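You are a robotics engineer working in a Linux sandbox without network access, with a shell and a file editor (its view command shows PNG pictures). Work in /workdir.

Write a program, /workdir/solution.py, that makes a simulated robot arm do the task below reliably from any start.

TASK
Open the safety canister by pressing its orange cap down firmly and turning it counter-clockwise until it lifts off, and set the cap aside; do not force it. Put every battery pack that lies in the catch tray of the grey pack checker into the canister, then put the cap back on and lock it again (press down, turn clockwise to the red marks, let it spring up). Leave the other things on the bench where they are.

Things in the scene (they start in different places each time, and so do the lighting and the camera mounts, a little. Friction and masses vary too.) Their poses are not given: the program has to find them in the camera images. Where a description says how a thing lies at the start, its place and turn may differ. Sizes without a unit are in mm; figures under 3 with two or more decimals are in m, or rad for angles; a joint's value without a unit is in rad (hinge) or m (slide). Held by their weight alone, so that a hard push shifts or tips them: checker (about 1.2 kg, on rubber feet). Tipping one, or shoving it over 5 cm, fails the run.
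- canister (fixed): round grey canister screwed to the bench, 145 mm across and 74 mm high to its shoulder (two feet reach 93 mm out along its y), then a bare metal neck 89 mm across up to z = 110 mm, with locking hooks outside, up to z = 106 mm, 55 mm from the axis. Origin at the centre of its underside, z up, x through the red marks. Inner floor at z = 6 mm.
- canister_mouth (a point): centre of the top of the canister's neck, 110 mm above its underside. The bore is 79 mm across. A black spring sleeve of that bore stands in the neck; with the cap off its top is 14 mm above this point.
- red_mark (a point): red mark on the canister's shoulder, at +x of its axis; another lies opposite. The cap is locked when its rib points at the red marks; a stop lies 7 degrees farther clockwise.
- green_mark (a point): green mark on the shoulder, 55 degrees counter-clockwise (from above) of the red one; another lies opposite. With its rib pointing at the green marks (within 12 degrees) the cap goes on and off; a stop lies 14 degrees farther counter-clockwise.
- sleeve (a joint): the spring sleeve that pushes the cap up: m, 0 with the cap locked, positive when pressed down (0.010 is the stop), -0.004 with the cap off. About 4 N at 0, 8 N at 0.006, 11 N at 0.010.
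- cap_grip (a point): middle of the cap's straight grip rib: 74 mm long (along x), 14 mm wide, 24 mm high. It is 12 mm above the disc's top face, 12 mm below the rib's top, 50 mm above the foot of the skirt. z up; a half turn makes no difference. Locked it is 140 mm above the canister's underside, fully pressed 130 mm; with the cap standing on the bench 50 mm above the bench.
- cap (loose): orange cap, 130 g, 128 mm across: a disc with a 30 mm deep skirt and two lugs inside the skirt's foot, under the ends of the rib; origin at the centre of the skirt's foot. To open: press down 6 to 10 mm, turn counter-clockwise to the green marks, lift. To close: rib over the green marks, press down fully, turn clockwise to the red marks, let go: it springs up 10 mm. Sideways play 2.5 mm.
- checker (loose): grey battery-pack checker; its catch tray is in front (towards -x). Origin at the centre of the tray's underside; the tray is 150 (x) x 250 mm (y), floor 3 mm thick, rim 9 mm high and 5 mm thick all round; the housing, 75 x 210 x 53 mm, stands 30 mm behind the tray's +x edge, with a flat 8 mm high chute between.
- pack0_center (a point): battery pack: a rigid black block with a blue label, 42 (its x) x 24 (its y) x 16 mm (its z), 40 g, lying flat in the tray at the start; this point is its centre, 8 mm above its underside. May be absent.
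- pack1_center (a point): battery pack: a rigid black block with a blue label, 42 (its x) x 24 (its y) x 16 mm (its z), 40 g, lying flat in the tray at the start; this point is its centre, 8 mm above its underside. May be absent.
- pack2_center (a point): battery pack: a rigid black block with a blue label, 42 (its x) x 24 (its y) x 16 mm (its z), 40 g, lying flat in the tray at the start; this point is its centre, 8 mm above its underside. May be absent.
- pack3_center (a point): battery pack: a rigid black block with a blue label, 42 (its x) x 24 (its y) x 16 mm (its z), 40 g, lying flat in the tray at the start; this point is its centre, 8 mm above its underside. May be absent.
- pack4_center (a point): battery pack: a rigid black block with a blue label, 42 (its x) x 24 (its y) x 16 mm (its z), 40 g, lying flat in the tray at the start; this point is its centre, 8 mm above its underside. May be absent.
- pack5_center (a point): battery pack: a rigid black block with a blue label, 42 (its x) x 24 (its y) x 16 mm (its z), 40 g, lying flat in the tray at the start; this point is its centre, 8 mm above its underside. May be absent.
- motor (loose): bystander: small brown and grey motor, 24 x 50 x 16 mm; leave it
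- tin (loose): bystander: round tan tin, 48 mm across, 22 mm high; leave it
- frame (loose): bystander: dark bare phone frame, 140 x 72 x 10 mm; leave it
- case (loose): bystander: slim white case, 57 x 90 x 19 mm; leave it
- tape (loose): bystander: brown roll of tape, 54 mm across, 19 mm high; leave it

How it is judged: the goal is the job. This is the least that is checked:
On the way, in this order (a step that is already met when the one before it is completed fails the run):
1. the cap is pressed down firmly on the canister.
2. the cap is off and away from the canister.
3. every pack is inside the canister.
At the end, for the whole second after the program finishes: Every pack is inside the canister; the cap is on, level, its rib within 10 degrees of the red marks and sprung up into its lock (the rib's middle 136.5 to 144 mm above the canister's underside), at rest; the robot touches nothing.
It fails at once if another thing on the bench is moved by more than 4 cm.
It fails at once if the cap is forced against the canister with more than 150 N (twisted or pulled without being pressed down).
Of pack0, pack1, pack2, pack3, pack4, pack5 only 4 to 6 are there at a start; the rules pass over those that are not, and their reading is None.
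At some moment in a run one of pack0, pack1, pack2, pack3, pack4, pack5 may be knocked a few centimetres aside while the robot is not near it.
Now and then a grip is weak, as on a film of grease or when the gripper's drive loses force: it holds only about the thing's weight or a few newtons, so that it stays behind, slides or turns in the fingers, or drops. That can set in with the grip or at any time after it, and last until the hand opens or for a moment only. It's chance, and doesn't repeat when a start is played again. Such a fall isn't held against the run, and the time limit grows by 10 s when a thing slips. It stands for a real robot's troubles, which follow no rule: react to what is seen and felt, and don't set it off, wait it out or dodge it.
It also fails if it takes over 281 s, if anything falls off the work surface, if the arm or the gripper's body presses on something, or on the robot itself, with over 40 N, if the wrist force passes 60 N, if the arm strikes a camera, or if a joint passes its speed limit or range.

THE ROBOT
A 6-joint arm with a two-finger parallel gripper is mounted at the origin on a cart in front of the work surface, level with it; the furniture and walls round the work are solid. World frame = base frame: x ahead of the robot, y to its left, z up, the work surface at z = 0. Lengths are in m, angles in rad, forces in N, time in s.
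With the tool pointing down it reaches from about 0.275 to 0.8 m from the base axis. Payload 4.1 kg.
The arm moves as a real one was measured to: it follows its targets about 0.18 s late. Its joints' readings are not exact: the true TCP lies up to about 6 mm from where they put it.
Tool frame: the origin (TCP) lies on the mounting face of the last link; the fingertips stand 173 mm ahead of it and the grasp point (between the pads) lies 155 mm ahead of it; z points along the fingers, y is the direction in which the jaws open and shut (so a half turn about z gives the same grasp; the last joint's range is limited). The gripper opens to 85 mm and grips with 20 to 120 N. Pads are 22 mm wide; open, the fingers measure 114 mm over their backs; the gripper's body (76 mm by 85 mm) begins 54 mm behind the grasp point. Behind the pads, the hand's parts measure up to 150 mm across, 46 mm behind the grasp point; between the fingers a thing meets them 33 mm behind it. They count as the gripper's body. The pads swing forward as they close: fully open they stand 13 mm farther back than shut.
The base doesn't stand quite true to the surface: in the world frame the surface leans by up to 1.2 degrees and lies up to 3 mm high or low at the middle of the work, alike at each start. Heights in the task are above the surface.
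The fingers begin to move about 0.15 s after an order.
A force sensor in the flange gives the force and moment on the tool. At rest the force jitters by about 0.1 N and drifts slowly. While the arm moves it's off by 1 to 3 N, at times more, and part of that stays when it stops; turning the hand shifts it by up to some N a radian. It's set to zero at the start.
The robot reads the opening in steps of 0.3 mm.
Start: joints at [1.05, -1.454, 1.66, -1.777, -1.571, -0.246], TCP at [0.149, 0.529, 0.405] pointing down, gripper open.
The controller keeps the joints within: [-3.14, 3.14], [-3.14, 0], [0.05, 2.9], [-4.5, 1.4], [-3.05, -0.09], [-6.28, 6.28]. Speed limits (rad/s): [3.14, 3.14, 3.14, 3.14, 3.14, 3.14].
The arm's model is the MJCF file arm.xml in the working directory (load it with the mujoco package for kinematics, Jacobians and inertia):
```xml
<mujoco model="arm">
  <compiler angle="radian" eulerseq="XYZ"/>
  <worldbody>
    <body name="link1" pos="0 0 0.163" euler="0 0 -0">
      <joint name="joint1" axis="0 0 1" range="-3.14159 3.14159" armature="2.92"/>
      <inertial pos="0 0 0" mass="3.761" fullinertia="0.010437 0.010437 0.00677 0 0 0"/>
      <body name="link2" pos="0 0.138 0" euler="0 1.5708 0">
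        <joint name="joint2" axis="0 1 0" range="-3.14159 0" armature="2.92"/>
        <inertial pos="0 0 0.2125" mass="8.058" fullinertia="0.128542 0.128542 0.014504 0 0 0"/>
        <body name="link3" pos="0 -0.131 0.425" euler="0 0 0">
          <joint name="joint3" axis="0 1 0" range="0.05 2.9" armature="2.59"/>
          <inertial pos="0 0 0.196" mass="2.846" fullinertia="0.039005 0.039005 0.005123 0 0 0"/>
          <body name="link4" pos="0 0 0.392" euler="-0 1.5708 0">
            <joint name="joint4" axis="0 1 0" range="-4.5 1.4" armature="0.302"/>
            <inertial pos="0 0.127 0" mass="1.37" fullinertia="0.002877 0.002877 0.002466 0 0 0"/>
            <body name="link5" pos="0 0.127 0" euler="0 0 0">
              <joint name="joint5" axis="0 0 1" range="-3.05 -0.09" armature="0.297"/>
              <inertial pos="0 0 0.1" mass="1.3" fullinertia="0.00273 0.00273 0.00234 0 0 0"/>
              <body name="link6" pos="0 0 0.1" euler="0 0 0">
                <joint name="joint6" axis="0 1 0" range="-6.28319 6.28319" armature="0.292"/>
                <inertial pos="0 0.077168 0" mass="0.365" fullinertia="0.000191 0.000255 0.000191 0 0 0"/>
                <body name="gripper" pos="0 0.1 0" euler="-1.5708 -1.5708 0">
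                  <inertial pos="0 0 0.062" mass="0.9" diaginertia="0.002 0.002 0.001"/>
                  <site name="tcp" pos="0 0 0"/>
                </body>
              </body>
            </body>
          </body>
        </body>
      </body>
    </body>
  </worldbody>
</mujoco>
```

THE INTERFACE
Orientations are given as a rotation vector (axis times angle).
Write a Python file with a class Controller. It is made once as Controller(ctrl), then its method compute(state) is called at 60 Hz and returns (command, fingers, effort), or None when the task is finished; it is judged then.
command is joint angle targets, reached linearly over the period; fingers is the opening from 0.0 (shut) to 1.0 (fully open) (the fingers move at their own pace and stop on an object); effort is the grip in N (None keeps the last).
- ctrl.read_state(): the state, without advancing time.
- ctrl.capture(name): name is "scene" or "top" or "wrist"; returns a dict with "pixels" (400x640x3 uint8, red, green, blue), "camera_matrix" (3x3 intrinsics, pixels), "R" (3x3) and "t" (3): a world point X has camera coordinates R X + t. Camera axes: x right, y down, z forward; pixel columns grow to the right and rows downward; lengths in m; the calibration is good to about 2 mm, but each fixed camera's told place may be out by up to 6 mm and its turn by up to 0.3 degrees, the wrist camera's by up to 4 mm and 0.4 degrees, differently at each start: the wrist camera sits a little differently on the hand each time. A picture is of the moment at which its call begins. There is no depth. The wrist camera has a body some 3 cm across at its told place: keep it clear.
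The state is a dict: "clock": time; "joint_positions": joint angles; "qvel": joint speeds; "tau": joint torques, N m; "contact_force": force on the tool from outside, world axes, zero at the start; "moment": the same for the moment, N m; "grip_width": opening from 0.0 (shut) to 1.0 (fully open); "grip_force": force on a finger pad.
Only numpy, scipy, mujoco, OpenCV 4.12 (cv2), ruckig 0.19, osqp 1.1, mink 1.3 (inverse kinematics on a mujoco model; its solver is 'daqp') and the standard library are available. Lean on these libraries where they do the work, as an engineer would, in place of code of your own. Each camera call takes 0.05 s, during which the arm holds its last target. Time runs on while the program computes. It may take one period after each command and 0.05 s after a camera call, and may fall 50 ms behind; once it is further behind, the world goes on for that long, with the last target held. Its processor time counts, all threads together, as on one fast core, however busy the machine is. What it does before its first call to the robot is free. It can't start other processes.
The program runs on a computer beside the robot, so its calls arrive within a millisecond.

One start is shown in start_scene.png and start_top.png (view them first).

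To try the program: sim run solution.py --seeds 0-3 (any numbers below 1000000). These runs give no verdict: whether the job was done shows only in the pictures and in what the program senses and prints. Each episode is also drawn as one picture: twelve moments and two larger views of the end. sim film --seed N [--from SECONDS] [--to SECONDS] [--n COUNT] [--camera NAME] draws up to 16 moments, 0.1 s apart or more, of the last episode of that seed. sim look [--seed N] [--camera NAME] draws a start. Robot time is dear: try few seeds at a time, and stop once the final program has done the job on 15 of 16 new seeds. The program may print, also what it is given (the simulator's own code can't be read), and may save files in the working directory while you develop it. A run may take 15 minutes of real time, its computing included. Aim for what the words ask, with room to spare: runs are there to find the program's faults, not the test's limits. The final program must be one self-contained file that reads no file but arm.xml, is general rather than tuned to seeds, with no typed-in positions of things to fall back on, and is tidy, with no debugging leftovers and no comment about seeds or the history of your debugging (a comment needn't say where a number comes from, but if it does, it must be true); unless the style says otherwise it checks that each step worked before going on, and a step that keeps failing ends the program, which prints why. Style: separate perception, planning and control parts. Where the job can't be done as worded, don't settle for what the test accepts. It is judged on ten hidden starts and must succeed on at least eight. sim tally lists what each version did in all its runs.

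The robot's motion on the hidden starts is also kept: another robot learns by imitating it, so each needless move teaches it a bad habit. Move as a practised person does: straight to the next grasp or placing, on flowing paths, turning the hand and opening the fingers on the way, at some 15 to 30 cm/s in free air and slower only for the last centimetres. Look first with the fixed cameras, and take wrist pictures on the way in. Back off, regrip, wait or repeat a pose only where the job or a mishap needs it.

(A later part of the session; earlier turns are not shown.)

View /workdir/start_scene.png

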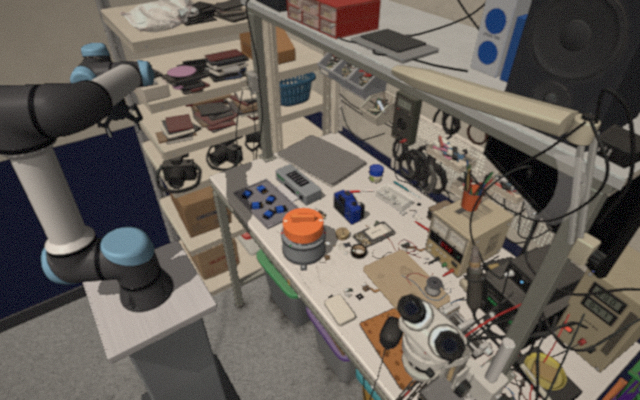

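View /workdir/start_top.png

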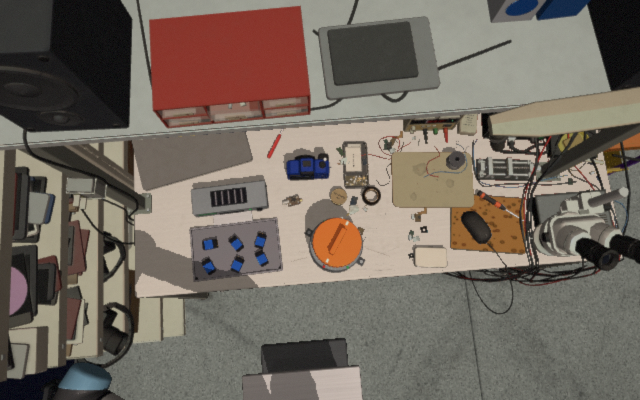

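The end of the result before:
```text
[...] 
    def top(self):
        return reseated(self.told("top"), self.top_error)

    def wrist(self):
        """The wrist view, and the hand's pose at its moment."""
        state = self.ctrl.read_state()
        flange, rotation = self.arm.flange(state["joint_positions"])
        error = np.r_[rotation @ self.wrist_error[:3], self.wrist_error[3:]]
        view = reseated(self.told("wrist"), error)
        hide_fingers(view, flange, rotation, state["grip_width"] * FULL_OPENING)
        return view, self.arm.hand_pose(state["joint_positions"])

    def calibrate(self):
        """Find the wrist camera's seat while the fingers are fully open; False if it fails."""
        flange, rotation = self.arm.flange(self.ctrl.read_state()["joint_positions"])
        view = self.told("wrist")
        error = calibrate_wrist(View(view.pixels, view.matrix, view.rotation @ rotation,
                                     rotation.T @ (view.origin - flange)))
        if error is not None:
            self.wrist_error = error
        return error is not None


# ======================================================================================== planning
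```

```bash
cd /workdir && wc -l solution.py && grep -nE "^(class |def |    def )" solution.py | awk -F: '{print $2}' | sort | uniq -d; awk 'length>104{print FILENAME": "FNR}' solution.py; sed -n 1,620p solution.py
```

```bash
cd /workdir && sed -n 620,1180p solution.py
```

```bash
cd /workdir && sed -n 1180,1700p solution.py
```

```text
1694 solution.py
    def rate(patch, rows, columns)
solution.py: 503
solution.py: 736
solution.py: 1615
"""Open the safety canister, put the checker's battery packs into it and lock it again.

Parts: geometry and robot model, perception, planning, control, and the task that ties them
together. Units are m, rad, N and s. All poses are in the bench frame (the base frame turned so
that z is normal to the bench) and are arrays (x, y, z, yaw, pitch, roll). The hand's pose is that
of the point between its shut fingertips, with its yaw along the tool's x axis; the cap's pose is
that of the middle of its disc's top face, with its yaw along the rib.
"""
from collections import deque
from contextlib import contextmanager
from dataclasses import dataclass
from itertools import product

import cv2
import mink
import mujoco
import numpy as np
import ruckig
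from scipy.optimize import least_squares
from scipy.spatial.transform import Rotation

cv2.setNumThreads(1)

# ======================================================================== geometry and robot model

PERIOD = 1 / 60
CAPTURE_TIME = 0.05
ARM_LAG = 0.18
FINGER_LAG = 0.15
TIP_REACH = 0.173
FULL_OPENING = 0.085
BENCH_SLOPE = (-0.0111, -0.0112)      # dz/dx and dz/dy in the base frame, measured by touch
BASE_HEIGHT = -0.0096                 # of the base above the bench's plane; refined in Scene.level

BODY_RADIUS, SHOULDER_Z = 0.0725, 0.074
HOOK_RADIUS, SLEEVE_Z = 0.055, 0.124
BORE_RADIUS = 0.0395
FOOT_REACH, FOOT_WIDTH, FOOT_Z = 0.093, 0.020, 0.008
MARK_RADIUS = 0.068
UNLOCK_TURN = np.radians(55)

CAP_RADIUS, CAP_HEIGHT = 0.064, 0.038
RIB = np.array([0.074, 0.014, 0.024])
TICK_RADIUS = 0.054                   # the white ticks on the disc, in line with the rib
LOCKED_Z, PRESSED_Z, LOOSE_Z = 0.128, 0.118, 0.132     # of the disc's top face
LEVEL_LEAN = 0.06                     # a cap that seems to lean less than this is taken as level

PACK = np.array([0.042, 0.024, 0.016])
LABEL_LENGTH, LABEL_SHIFT = 0.0225, 0.003              # the label is a band, a little off centre
TRAY = np.array([0.150, 0.250])
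TRAY_FLOOR_Z, RIM_Z, RIM_WIDTH = 0.003, 0.009, 0.005
HOUSING, HOUSING_GAP = np.array([0.075, 0.210, 0.053]), 0.030
CASE = np.array([0.057, 0.090, 0.019])

POINT_DOWN = np.diag([1.0, -1.0, -1.0])
CUBE = np.array([[x, y, z] for x in (-0.5, 0.5) for y in (-0.5, 0.5) for z in (-0.5, 0.5)])


def make_pose(xy, z, yaw, pitch=0.0, roll=0.0):
    return np.array([xy[0], xy[1], z, yaw, pitch, roll])


def raised(pose, height):
    return pose + [0, 0, height, 0, 0, 0]


def at_height(pose, z):
    return raised(pose, z - pose[2])


def attitude(pose):
    return Rotation.from_euler("ZYX", pose[..., 3:]).as_matrix()


def pose_from(position, rotation, yaw):
    """The pose with this position and attitude whose yaw lies closest to the given one."""
    angles = Rotation.from_matrix(rotation).as_euler("ZYX")
    return np.r_[position, nearest_turn(angles[0], yaw, 2 * np.pi), angles[1:]]


def half_turned_to(pose, yaw):
    """The pose or its half turn about its own z, whichever has its yaw closer to the given one."""
    turns = round((nearest_turn(pose[3], yaw) - pose[3]) / np.pi)
    return np.r_[pose[:3], pose[3] + turns * np.pi, pose[4:] * (-1) ** (turns % 2)]


def along_axis(pose, distance):
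    """The pose moved along its own z."""
    return np.r_[pose[:3] + distance * attitude(pose)[:, 2], pose[3:]]


def lean(pose):
    return float(np.hypot(*pose[4:]))


def heading(yaw):
    return np.array([np.cos(yaw), np.sin(yaw)])


def turn2(yaw):
    c, s = np.cos(yaw), np.sin(yaw)
    return np.array([[c, -s], [s, c]])


def nearest_turn(angle, reference, period=np.pi):
    """The equivalent of `angle` that lies closest to `reference`."""
    return reference + (angle - reference + period / 2) % period - period / 2


def apart(a, b):
    """Horizontal distance."""
    return float(np.hypot(a[0] - b[0], a[1] - b[1]))


def box_distance(points, centre, yaw, size):
    """Signed horizontal distance from points to a rectangle."""
    beyond = np.abs((points[..., :2] - centre) @ turn2(yaw)) - size[:2] / 2
    return np.linalg.norm(np.maximum(beyond, 0), axis=-1) + np.minimum(beyond.max(axis=-1), 0)


def with_z(xy, z):
    return np.concatenate([xy, np.full_like(xy[..., :1], z)], axis=-1)


def grid(xs, ys):
    return np.stack(np.meshgrid(xs, ys, indexing="ij"), axis=-1)


# The ground in front of the robot that it can reach, as a grid of (x, y).
MAP_STEP = 0.002
MAP = grid(np.arange(0.28, 0.80, MAP_STEP), np.arange(-0.52, 0.52, MAP_STEP))


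def on_map(xy):
    return bool((MAP[0, 0] < xy).all() and (xy < MAP[-1, -1]).all() and np.linalg.norm(xy) < 0.8)


def map_cell(xy):
    return tuple(np.round((xy - MAP[0, 0]) / MAP_STEP).astype(int))


class Arm:
    """Kinematics between joint angles and the hand's pose."""

    def __init__(self):
        model = mujoco.MjModel.from_xml_path("arm.xml")
        self.sensed = mink.Configuration(model)
        self.planned = mink.Configuration(model)
        self.task = mink.FrameTask("tcp", "site", position_cost=1.0, orientation_cost=1.0)
        self.limits = [mink.ConfigurationLimit(model)]
        self.base_from_bench = Rotation.from_rotvec(
            [BENCH_SLOPE[1], -BENCH_SLOPE[0], 0]).as_matrix()

    def to_bench(self, point):
        return self.base_from_bench.T @ point + [0, 0, BASE_HEIGHT]

    def flange(self, joints):
        """Position and rotation of the tool frame."""
        self.sensed.update(joints)
        frame = self.sensed.get_transform_frame_to_world("tcp", "site")
        return (self.to_bench(frame.translation()),
                self.base_from_bench.T @ frame.rotation().as_matrix())

    def hand_pose(self, joints):
        position, rotation = self.flange(joints)
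        return pose_from(position + TIP_REACH * rotation[:, 2], rotation @ POINT_DOWN,
                         joints[0] - joints[5])

    def joints_for(self, pose, joints):
        """The joint angles near `joints` that give the hand this pose."""
        rotation = self.base_from_bench @ attitude(pose) @ POINT_DOWN
        position = self.base_from_bench @ raised(pose, -BASE_HEIGHT)[:3] - TIP_REACH * rotation[:, 2]
        self.task.set_target(
            mink.SE3.from_rotation_and_translation(mink.SO3.from_matrix(rotation), position))
        self.planned.update(joints)
        for _ in range(2):
            speed = mink.solve_ik(self.planned, [self.task], PERIOD, "daqp", damping=1e-8,
                                  limits=self.limits)
            self.planned.integrate_inplace(speed, PERIOD)
        return self.planned.q.copy()


@dataclass(eq=False)
class Pack:
    """A pack seen outside the canister; `size` is its extent along its yaw, across it, and up."""
    xy: np.ndarray
    yaw: float
    size: np.ndarray
    base_z: float
    settled: bool = True              # whether it lies squarely on one of its faces


@dataclass
class Scene:
    """What is known about the bench."""
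    axis: np.ndarray                  # the canister's
    red_yaw: float
    cap: np.ndarray
    tray_xy: np.ndarray
    tray_yaw: float
    packs: list                       # those known to be outside the canister
    packs_left: int = 0               # how many are still to go in
    stray_places: np.ndarray = None   # mask over MAP of where blue or orange means a pack or cap
    level: float = 0.0                # the bench's height as the arm's readings have it
    locked_z: float = None            # the cap's height as the wrist camera first saw it

    def cap_turn(self):
        """The rib's angle counter-clockwise from the red marks."""
        return nearest_turn(self.cap[3] - self.red_yaw, UNLOCK_TURN / 2)

    def cap_is_seated(self):
        """Whether the cap is down over the neck with its lugs between their stops."""
        return (apart(self.cap, self.axis) < 0.006 and lean(self.cap) < LEVEL_LEAN
                and self.cap[2] - self.level < LOOSE_Z + 0.008
                and np.radians(-11) < self.cap_turn() < UNLOCK_TURN + np.radians(18))

    def cap_is_locked(self):
        return (self.cap_is_seated() and abs(self.cap[2] - self.locked_z) < 0.0025
                and abs(self.cap_turn()) < np.radians(6))

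    def cap_is_aside(self):
        return (apart(self.cap, self.axis) > 0.145 and self.cap[2] - self.level < CAP_HEIGHT + 0.012
                and self.tray_distance(self.cap) > CAP_RADIUS - 0.01)

    def tray_distance(self, points):
        return box_distance(points, self.tray_xy, self.tray_yaw, TRAY)

    def housing_distance(self, points):
        behind = (TRAY[0] + HOUSING[0]) / 2 + HOUSING_GAP
        centre = self.tray_xy + behind * heading(self.tray_yaw)
        return box_distance(points, centre, self.tray_yaw, HOUSING)

    def feet_distance(self, points):
        return box_distance(points, self.axis, self.red_yaw, np.array([FOOT_WIDTH, 2 * FOOT_REACH]))

    def may_hold_stray(self, xy):
        return on_map(xy) and bool(self.stray_places[map_cell(xy)])

    def support_z(self, xy):
        """Height above the bench of what a loose thing at xy would lie on."""
        if apart(xy, self.axis) < HOOK_RADIUS - 0.005:
            return SLEEVE_Z
        if apart(xy, self.axis) < BODY_RADIUS:
            return SHOULDER_Z
        if apart(xy, self.cap) < CAP_RADIUS:
            return self.cap[2] - self.level
        if self.housing_distance(xy) < 0:
            return HOUSING[2]
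        return TRAY_FLOOR_Z if self.tray_distance(xy) < 0 else 0.0


# ====================================================================================== perception

class View:
    """A picture and its camera's model; `hidden` marks the pixels that the hand may cover."""

    def __init__(self, pixels, matrix, rotation, origin):
        self.pixels, self.matrix, self.rotation, self.origin = pixels, matrix, rotation, origin
        self.hidden = np.ones(pixels.shape[:2], np.uint8)
        self.hidden[2:-2, 2:-2] = 0

    def project(self, points):
        rays = (points - self.origin) @ (self.matrix @ self.rotation).T
        return rays[..., :2] / rays[..., 2:]

    def on_plane(self, pixels, z):
        """Where the rays through the pixels meet the horizontal plane at height z."""
        pixels = np.asarray(pixels, float)
        rays = np.concatenate([pixels, np.ones_like(pixels[..., :1])], axis=-1)
        rays = rays @ np.linalg.inv(self.matrix).T @ self.rotation
        return self.origin[:2] + rays[..., :2] * (z - self.origin[2]) / rays[..., 2:]

    def sample(self, image, points):
        """Values of an image at a two-dimensional array of points in space."""
        return cv2.remap(image, self.project(points).astype(np.float32), None, cv2.INTER_LINEAR)

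    def covers(self, pixels):
        u, v = np.round(pixels).astype(int).T
        rows, columns = self.hidden.shape
        return self.hidden[np.clip(v, 0, rows - 1), np.clip(u, 0, columns - 1)] > 0

    def pixel_size(self, point):
        return ((point - self.origin) @ self.rotation[2]) / self.matrix[0, 0]


def square(size):
    return np.ones((size, size), np.uint8)


def outlines(mask):
    return cv2.findContours(mask, cv2.RETR_EXTERNAL, cv2.CHAIN_APPROX_NONE)[0]


def colour_mask(view, low, high):
    return cv2.inRange(cv2.cvtColor(view.pixels, cv2.COLOR_RGB2HSV), low, high)


COMPASS = heading(np.linspace(0, 2 * np.pi, 48, endpoint=False))


def extents(outline):
    """How far a pixel outline reaches in each COMPASS direction, and its pixels that do so."""
    reach = outline @ COMPASS
    return reach.max(axis=0) + 0.4, outline[reach.argmax(axis=0)]


# ---- the wrist camera's seat on the hand

def pad_edges():
    """Points on the outlines of the open pads' black faces in the tool frame, with tangents."""
    near, far, inner, outer, corner, tip = 0.011, -0.011, 0.0425, 0.0443, 0.157, 0.160
    lines = [((near, -outer, 0.127), (near, -outer, 0.153), 10),
             ((near, -outer + 0.0004, corner), (near, -inner - 0.0006, corner), 4),
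             ((0.005, -inner, tip), (-0.005, -inner, tip), 6),
             ((far, -inner, 0.153), (far, -inner, 0.127), 10),
             ((near, outer, 0.153), (near, outer, 0.127), 10),
             ((near, inner + 0.0006, corner), (near, outer - 0.0004, corner), 4),
             ((-0.005, inner, tip), (0.005, inner, tip), 6),
             ((far, inner, 0.142), (far, inner, 0.153), 6)]
    points = np.vstack([np.linspace(a, b, n) for a, b, n in lines])
    tangents = np.vstack([np.tile(np.subtract(b, a), (n, 1)) for a, b, n in lines])
    return points, tangents


def reseated(view, error):
    """The view with its camera shifted by error[:3] and turned by error[3:]."""
    return View(view.pixels, view.matrix, cv2.Rodrigues(error[3:])[0] @ view.rotation,
                view.origin + error[:3])


def calibrate_wrist(view):
    """The wrist camera's mounting error, from a view (in the tool frame) of the open pads."""
    shade = cv2.GaussianBlur(log_shade(view), (0, 0), 0.6)
    points, tangents = pad_edges()
    edge = view.project(points)
    along = view.project(points + 0.01 * tangents) - edge
    normal = along[:, ::-1] * [1, -1] / np.linalg.norm(along, axis=1, keepdims=True)

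    def contrast(pixels, reach):
        outside, inside = (cv2.remap(shade, (pixels + side * reach * normal).astype(np.float32),
                                     None, cv2.INTER_LINEAR) for side in (1, -1))
        return outside - inside

    shifts = grid(np.arange(-18, 19), np.arange(-18, 19)).reshape(-1, 1, 2)
    votes = np.clip(contrast(edge + shifts, 1.5), -0.6, 0.6)
    for pad in (points[:, 1] < 0, points[:, 1] > 0):
        edge[pad] += shifts[votes[:, pad].sum(axis=1).argmax()]
    steps = np.linspace(-3, 3, 25)[:, None]
    for _ in range(2):
        weight = np.maximum(contrast(edge + steps[..., None] * normal, 0.7), 1e-3) ** 3
        found = edge + normal * ((weight * steps).sum(axis=0) / weight.sum(axis=0))[:, None]
        fit = least_squares(
            lambda e: np.r_[((reseated(view, e).project(points) - found) * normal).sum(axis=1),
                            e[:3] / 0.005, e[3:] / 0.004],
            np.zeros(6), x_scale=0.001, loss="soft_l1", f_scale=0.5, ftol=1e-4)
        edge = reseated(view, fit.x).project(points)
    return fit.x if np.median(np.abs(fit.fun)) < 1.0 else None


def hide_fingers(view, flange, rotation, opening):
    """Mark in a wrist view where the fingers and their links can be."""
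    inner = opening / 2
    tip = TIP_REACH - 0.013 * (opening / FULL_OPENING) ** 3
    parts = [((0, inner + 0.004, tip - 0.019), (0.025, 0.011, 0.041)),
             ((0, inner + 0.009, tip - 0.032), (0.018, 0.016, 0.040)),
             ((0, inner + 0.018, tip - 0.058), (0.040, 0.038, 0.036))]
    for centre, size in parts:
        for side in (1, -1):
            corners = flange + ((centre + CUBE * size) * [1, side, 1]) @ rotation.T
            hull = cv2.convexHull(np.round(view.project(corners)).astype(np.int32))
            cv2.fillConvexPoly(view.hidden, hull, 1)


# ---- the cap and the canister

ORANGE = ((4, 132, 45), (24, 255, 255))
RING = heading(np.linspace(0, 2 * np.pi, 64, endpoint=False)).T
CAP_SHAPE = np.vstack([with_z(RING * 0.0617, 0.0), with_z(RING * 0.0632, -0.004),
                       with_z(RING * 0.0632, -CAP_HEIGHT), (CUBE + [0, 0, 0.5]) * RIB])

# How far a cap's (z, pitch, roll) may be from what is expected.
AS_EXPECTED, LEVEL = (1e-4, 1e-4, 1e-4), (0.05, 1e-3, 1e-3)
IN_FINGERS, LEANING, ANYHOW = (0.05, 0.1, 1e-3), (0.05, 0.1, 0.1), (0.05, 0.3, 0.3)


def cap_outline(view, heights, allowed):
    """The outline and rough pose of the allowed orange patch most like the cap; or None."""
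    hsv = cv2.cvtColor(view.pixels, cv2.COLOR_RGB2HSV)
    orange = cv2.inRange(hsv, *ORANGE)
    best, best_error = None, 0.05
    for outline in outlines(orange):
        if cv2.contourArea(outline) < 400:
            continue
        # Brown things that touch the cap in the picture are paler than most of the patch.
        patch = cv2.drawContours(np.zeros_like(orange), [outline], 0, 255, cv2.FILLED) & orange
        patch[hsv[..., 1] < 0.7 * np.median(hsv[..., 1][patch > 0])] = 0
        hull = cv2.convexHull(max(outlines(patch), key=cv2.contourArea))[:, 0].astype(float)
        for z in heights:
            flat = view.on_plane(hull, z).astype(np.float32)
            centre, radius = cv2.minEnclosingCircle(flat)
            error = abs(radius - CAP_RADIUS) + radius - np.sqrt(cv2.contourArea(flat) / np.pi)
            if error < best_error and allowed(np.array(centre)):
                best, best_error = (hull, make_pose(centre, z, 0.0)), error
    return best


def rib_yaw(view, cap):
    """The rib's yaw nearest the given one, from the white ticks; None if they do not show."""
    red, _, blue = cv2.split(view.pixels.astype(np.float32))
    white = np.clip(blue / (red + 10) - 0.3, 0, 0.5) * (red > 60) * (view.hidden == 0)
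    angles = np.radians(np.arange(-180, 180, 0.5))
    ring = np.linspace(-0.003, 0.003, 5)[:, None, None] + TICK_RADIUS
    ring = cap[:3] + with_z(ring * heading(angles).T, 0.0) @ attitude(cap).T
    profile = view.sample(white.astype(np.float32), ring).mean(axis=0)
    peaks = np.maximum(profile - np.maximum(np.roll(profile, 20), np.roll(profile, -20)), 0)
    peaks = peaks[:360] + peaks[360:]
    window = peaks.argmax() + np.arange(-18, 19)
    weight = peaks[window % 360]
    if weight.max() < 0.13:
        return None
    return nearest_turn(cap[3] + np.radians(0.5 * np.average(window, weights=weight)), cap[3])


def fit_cap(view, hull, guess, spread, leans=((0.0, 0.0),)):
    """Fit the cap's silhouette to an outline, starting from each of the leans; None if it fails.

    `spread` is the doubt in the guess's (z, pitch, roll).
    """
    reach, pixels = extents(hull)
    clear = ~view.covers(pixels)
    if clear.sum() < len(clear) / 3:
        return None
    start = np.delete(guess, 3)

    def misfit(values):
        pose = np.insert(values, 3, guess[3])
        model = view.project(pose[:3] + CAP_SHAPE @ attitude(pose).T) @ COMPASS
        return np.r_[(model.max(axis=0) - reach)[clear], (values[2:] - start[2:]) / spread]

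    fits = [least_squares(misfit, start + np.r_[0, 0, 0, lean], x_scale=[1e-3] * 3 + [1e-2] * 2,
                          loss="soft_l1", ftol=1e-3, max_nfev=25) for lean in leans]
    for fit in sorted(fits, key=lambda fit: fit.cost):
        cap = np.insert(fit.x, 3, guess[3])
        yaw = rib_yaw(view, cap)
        if yaw is not None and np.median(np.abs(fit.fun[:-3])) < 1.5:
            rotation = attitude(cap) @ attitude(make_pose((0, 0), 0, yaw - cap[3]))
            return pose_from(cap[:3], rotation, yaw)
    return None


def find_locked_cap(top):
    """The rough pose of the cap on the canister, from the top camera; or None."""
    found = cap_outline(top, [LOCKED_Z], on_map)
    return found and fit_cap(top, *found, AS_EXPECTED)


def fallen_cap_outline(view, scene):
    heights = scene.level + np.array([CAP_HEIGHT, 0.07, 0.10, LOOSE_Z, 0.16])
    return cap_outline(view, heights, scene.may_hold_stray)


def find_fallen_cap(wrist, scene):
    """The pose of a cap that may lie anywhere and lean any way with its rib up; or None."""
    found = fallen_cap_outline(wrist, scene)
    leans = [(0.0, 0.0)] + list(0.45 * RING[::8])
    cap = found and fit_cap(wrist, *found, ANYHOW, leans)
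    if cap is None or lean(cap) > 0.75 or not CAP_HEIGHT - 0.008 < cap[2] - scene.level < 0.18:
        return None
    if lean(cap) < LEVEL_LEAN:
        return fit_cap(wrist, found[0], np.r_[cap[:4], 0, 0], LEVEL)
    return cap


def measure_cap(wrist, expected, spread):
    """The pose of a cap that lies about as expected, from the wrist camera; or None."""
    found = cap_outline(wrist, [expected[2]], lambda xy: apart(xy, expected) < 0.05)
    return found and fit_cap(wrist, found[0], np.r_[found[1][:2], expected[2:]], spread)


def red_mark_yaw(wrist, axis, level, expected):
    """The yaw of the red marks' line, from the mark that a wrist view shows; or None."""
    red = colour_mask(wrist, (0, 150, 50), (3, 255, 255))
    red |= colour_mask(wrist, (172, 150, 50), (180, 255, 255))
    _, _, stats, centres = cv2.connectedComponentsWithStats(red)
    for centre in centres[1:][stats[1:, cv2.CC_STAT_AREA] > 20]:
        offset = wrist.on_plane(centre, level + SHOULDER_Z) - axis
        yaw = nearest_turn(np.arctan2(offset[1], offset[0]), expected)
        if abs(np.linalg.norm(offset) - MARK_RADIUS) < 0.006 and abs(yaw - expected) < 0.25:
            return yaw
    return None


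# ---- the packs and the tray

BLUE = ((104, 125, 45), (117, 255, 255))
LYING, ON_EDGE, ON_END = PACK, PACK[[0, 2, 1]], PACK[[1, 2, 0]]
SETTLED_MISFIT = 0.0011


def label_mask(wrist):
    """Where a wrist view is as blue as a label, its shaded sides included."""
    red, _, blue = cv2.split(wrist.pixels)
    mask = colour_mask(wrist, (100, 125, 0), (122, 255, 255)) & cv2.inRange(cv2.subtract(blue, red), 14, 255)
    return cv2.medianBlur(mask, 3)


def darkness(view, points):
    """Mean of minus the log brightness over each row of points."""
    values = view.sample(view.pixels, points).max(axis=-1).astype(float)
    return -np.log(values + 15).mean(axis=-1)


def black_ends(view, label_xy, z, yaws):
    """For each yaw, how well the picture shows a pack's black ends there, the long one ahead."""
    ends = grid([-0.015, 0.0145, 0.018, 0.0215], [-0.005, 0, 0.005]).reshape(-1, 2)
    turns = np.array([turn2(yaw).T for yaw in yaws])
    return darkness(view, with_z(label_xy + ends @ turns, z))


def long_end_yaw(view, label_xy, yaw, base_z, height):
    """The yaw or its opposite: the way from the label in which the black body reaches farther."""
    def edge(way, reach):
        faces_camera = (view.origin[:2] - label_xy) @ heading(way) > reach
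        rows = grid(reach + np.array([-0.003, -0.002, 0.001, 0.002]), np.linspace(-0.006, 0.006, 7))
        dark = darkness(view, with_z(label_xy + rows @ turn2(way).T,
                                     base_z + (0.001 if faces_camera else height - 0.001)))
        return np.clip(dark @ [1, 1, -1, -1], -1.0, 1.0)

    long, short = PACK[0] / 2 + LABEL_SHIFT, PACK[0] / 2 - LABEL_SHIFT
    return max((yaw, yaw + np.pi), key=lambda way: edge(way, long) + edge(way + np.pi, short))


def find_packs(top):
    """Rough poses of the packs within reach in the top view, taking them to lie flat."""
    packs, z = [], TRAY_FLOOR_Z + PACK[2]
    yaws = np.radians(np.arange(0, 360, 5))
    _, _, stats, centres = cv2.connectedComponentsWithStats(colour_mask(top, *BLUE))
    for stat, centre in zip(stats[1:], centres[1:]):
        xy = top.on_plane(centre, z)
        share = stat[cv2.CC_STAT_AREA] * top.pixel_size(np.r_[xy, z]) ** 2 / LABEL_LENGTH ** 2
        if 0.4 < share < 2.05 and on_map(xy):
            score = black_ends(top, xy, z, yaws)
            yaw = yaws[sum(np.roll(score, k) for k in range(-3, 4)).argmax()]
            packs.append(Pack(xy + LABEL_SHIFT * heading(yaw), yaw, LYING, TRAY_FLOOR_Z))
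    return packs


def fit_label(view, reach, xy, yaw, size, base_z):
    """Fit the visible part of a pack's label to an outline: (x, y, yaw) and the error."""
    length_axis = int(size.argmax())
    band = size.copy()
    band[length_axis] = LABEL_LENGTH
    centre = np.r_[xy, base_z + size[2] / 2]
    eye = (view.origin - centre) @ attitude(make_pose(xy, 0, yaw))
    facing = np.where(np.arange(3) == length_axis, 0, np.abs(eye) - band / 2) / np.linalg.norm(eye)

    def fit_faces(axes):
        corners = CUBE[(CUBE * eye > 0)[:, axes].any(axis=1)] * band

        def misfit(values):
            flat = values[:2] + corners[:, :2] @ turn2(values[2]).T
            return (view.project(np.c_[flat, centre[2] + corners[:, 2]]) @ COMPASS).max(axis=0) - reach

        fit = least_squares(misfit, np.r_[xy, yaw], method="lm", ftol=1e-3)
        return fit.x, (fit.fun.std() + abs(fit.fun.mean()) / 2) * view.pixel_size(centre)

    # A face that is seen nearly edge-on may or may not show.
    choices = {tuple(np.flatnonzero(facing > least)) for least in (0.0, 0.25)} - {()}
    return min((fit_faces(list(axes)) for axes in choices), key=lambda fit: fit[1],
               default=(None, np.inf))


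def measure_pack(wrist, outline, scene):
    """The pack whose label has this outline in a wrist view, or None if it is no pack's."""
    middle = outline.mean(axis=0)
    for base in sorted({SLEEVE_Z, SHOULDER_Z, HOUSING[2], CAP_HEIGHT, TRAY_FLOOR_Z, 0.0},
                       reverse=True):
        base_z = scene.level + base
        xy = wrist.on_plane(middle, base_z + PACK[2])
        if scene.support_z(xy) > base - 0.002:
            pack = fit_pack(wrist, outline, base_z)
            if pack is not None and (pack.settled or base < RIM_Z):
                return pack
    return None


def fit_pack(wrist, outline, base_z):
    reach, _ = extents(outline)
    top = wrist.on_plane(outline, base_z + PACK[2]).astype(np.float32)
    xy, sides, angle = cv2.minAreaRect(top)
    if not 0.018 < max(sides) < 0.050:
        return None
    yaws = np.radians(angle + np.arange(0, 360, 90))
    yaw = yaws[black_ends(wrist, np.array(xy), base_z + PACK[2], yaws).argmax()]
    fits = []
    for size, turn in ((LYING, 0), (ON_EDGE, 0), (ON_END, 0), (ON_END, np.pi / 2)):
        fits.append((*fit_label(wrist, reach, xy, yaw + turn, size, base_z), size))
        if fits[-1][1] < SETTLED_MISFIT:
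            break
    else:
        fits = fits[:2]
    values, error, size = min(fits, key=lambda fit: fit[1])
    if error > 0.005:
        return None
    xy, yaw = values[:2], values[2]
    if size is not ON_END:
        yaw = long_end_yaw(wrist, xy, yaw, base_z, size[2])
        xy = xy + LABEL_SHIFT * heading(yaw)
    return Pack(xy, yaw, size, base_z, settled=error < SETTLED_MISFIT)


def measure_packs(wrist, scene):
    """The packs outside the canister that a wrist view shows whole, and its mask of blue."""
    blue = label_mask(wrist)
    packs = []
    for outline in outlines(blue):
        points = outline[:, 0].astype(float)
        if not 150 < cv2.contourArea(outline) < 9000:
            continue
        in_bore = np.linalg.norm(wrist.on_plane(points, scene.level + SLEEVE_Z) - scene.axis, axis=1)
```

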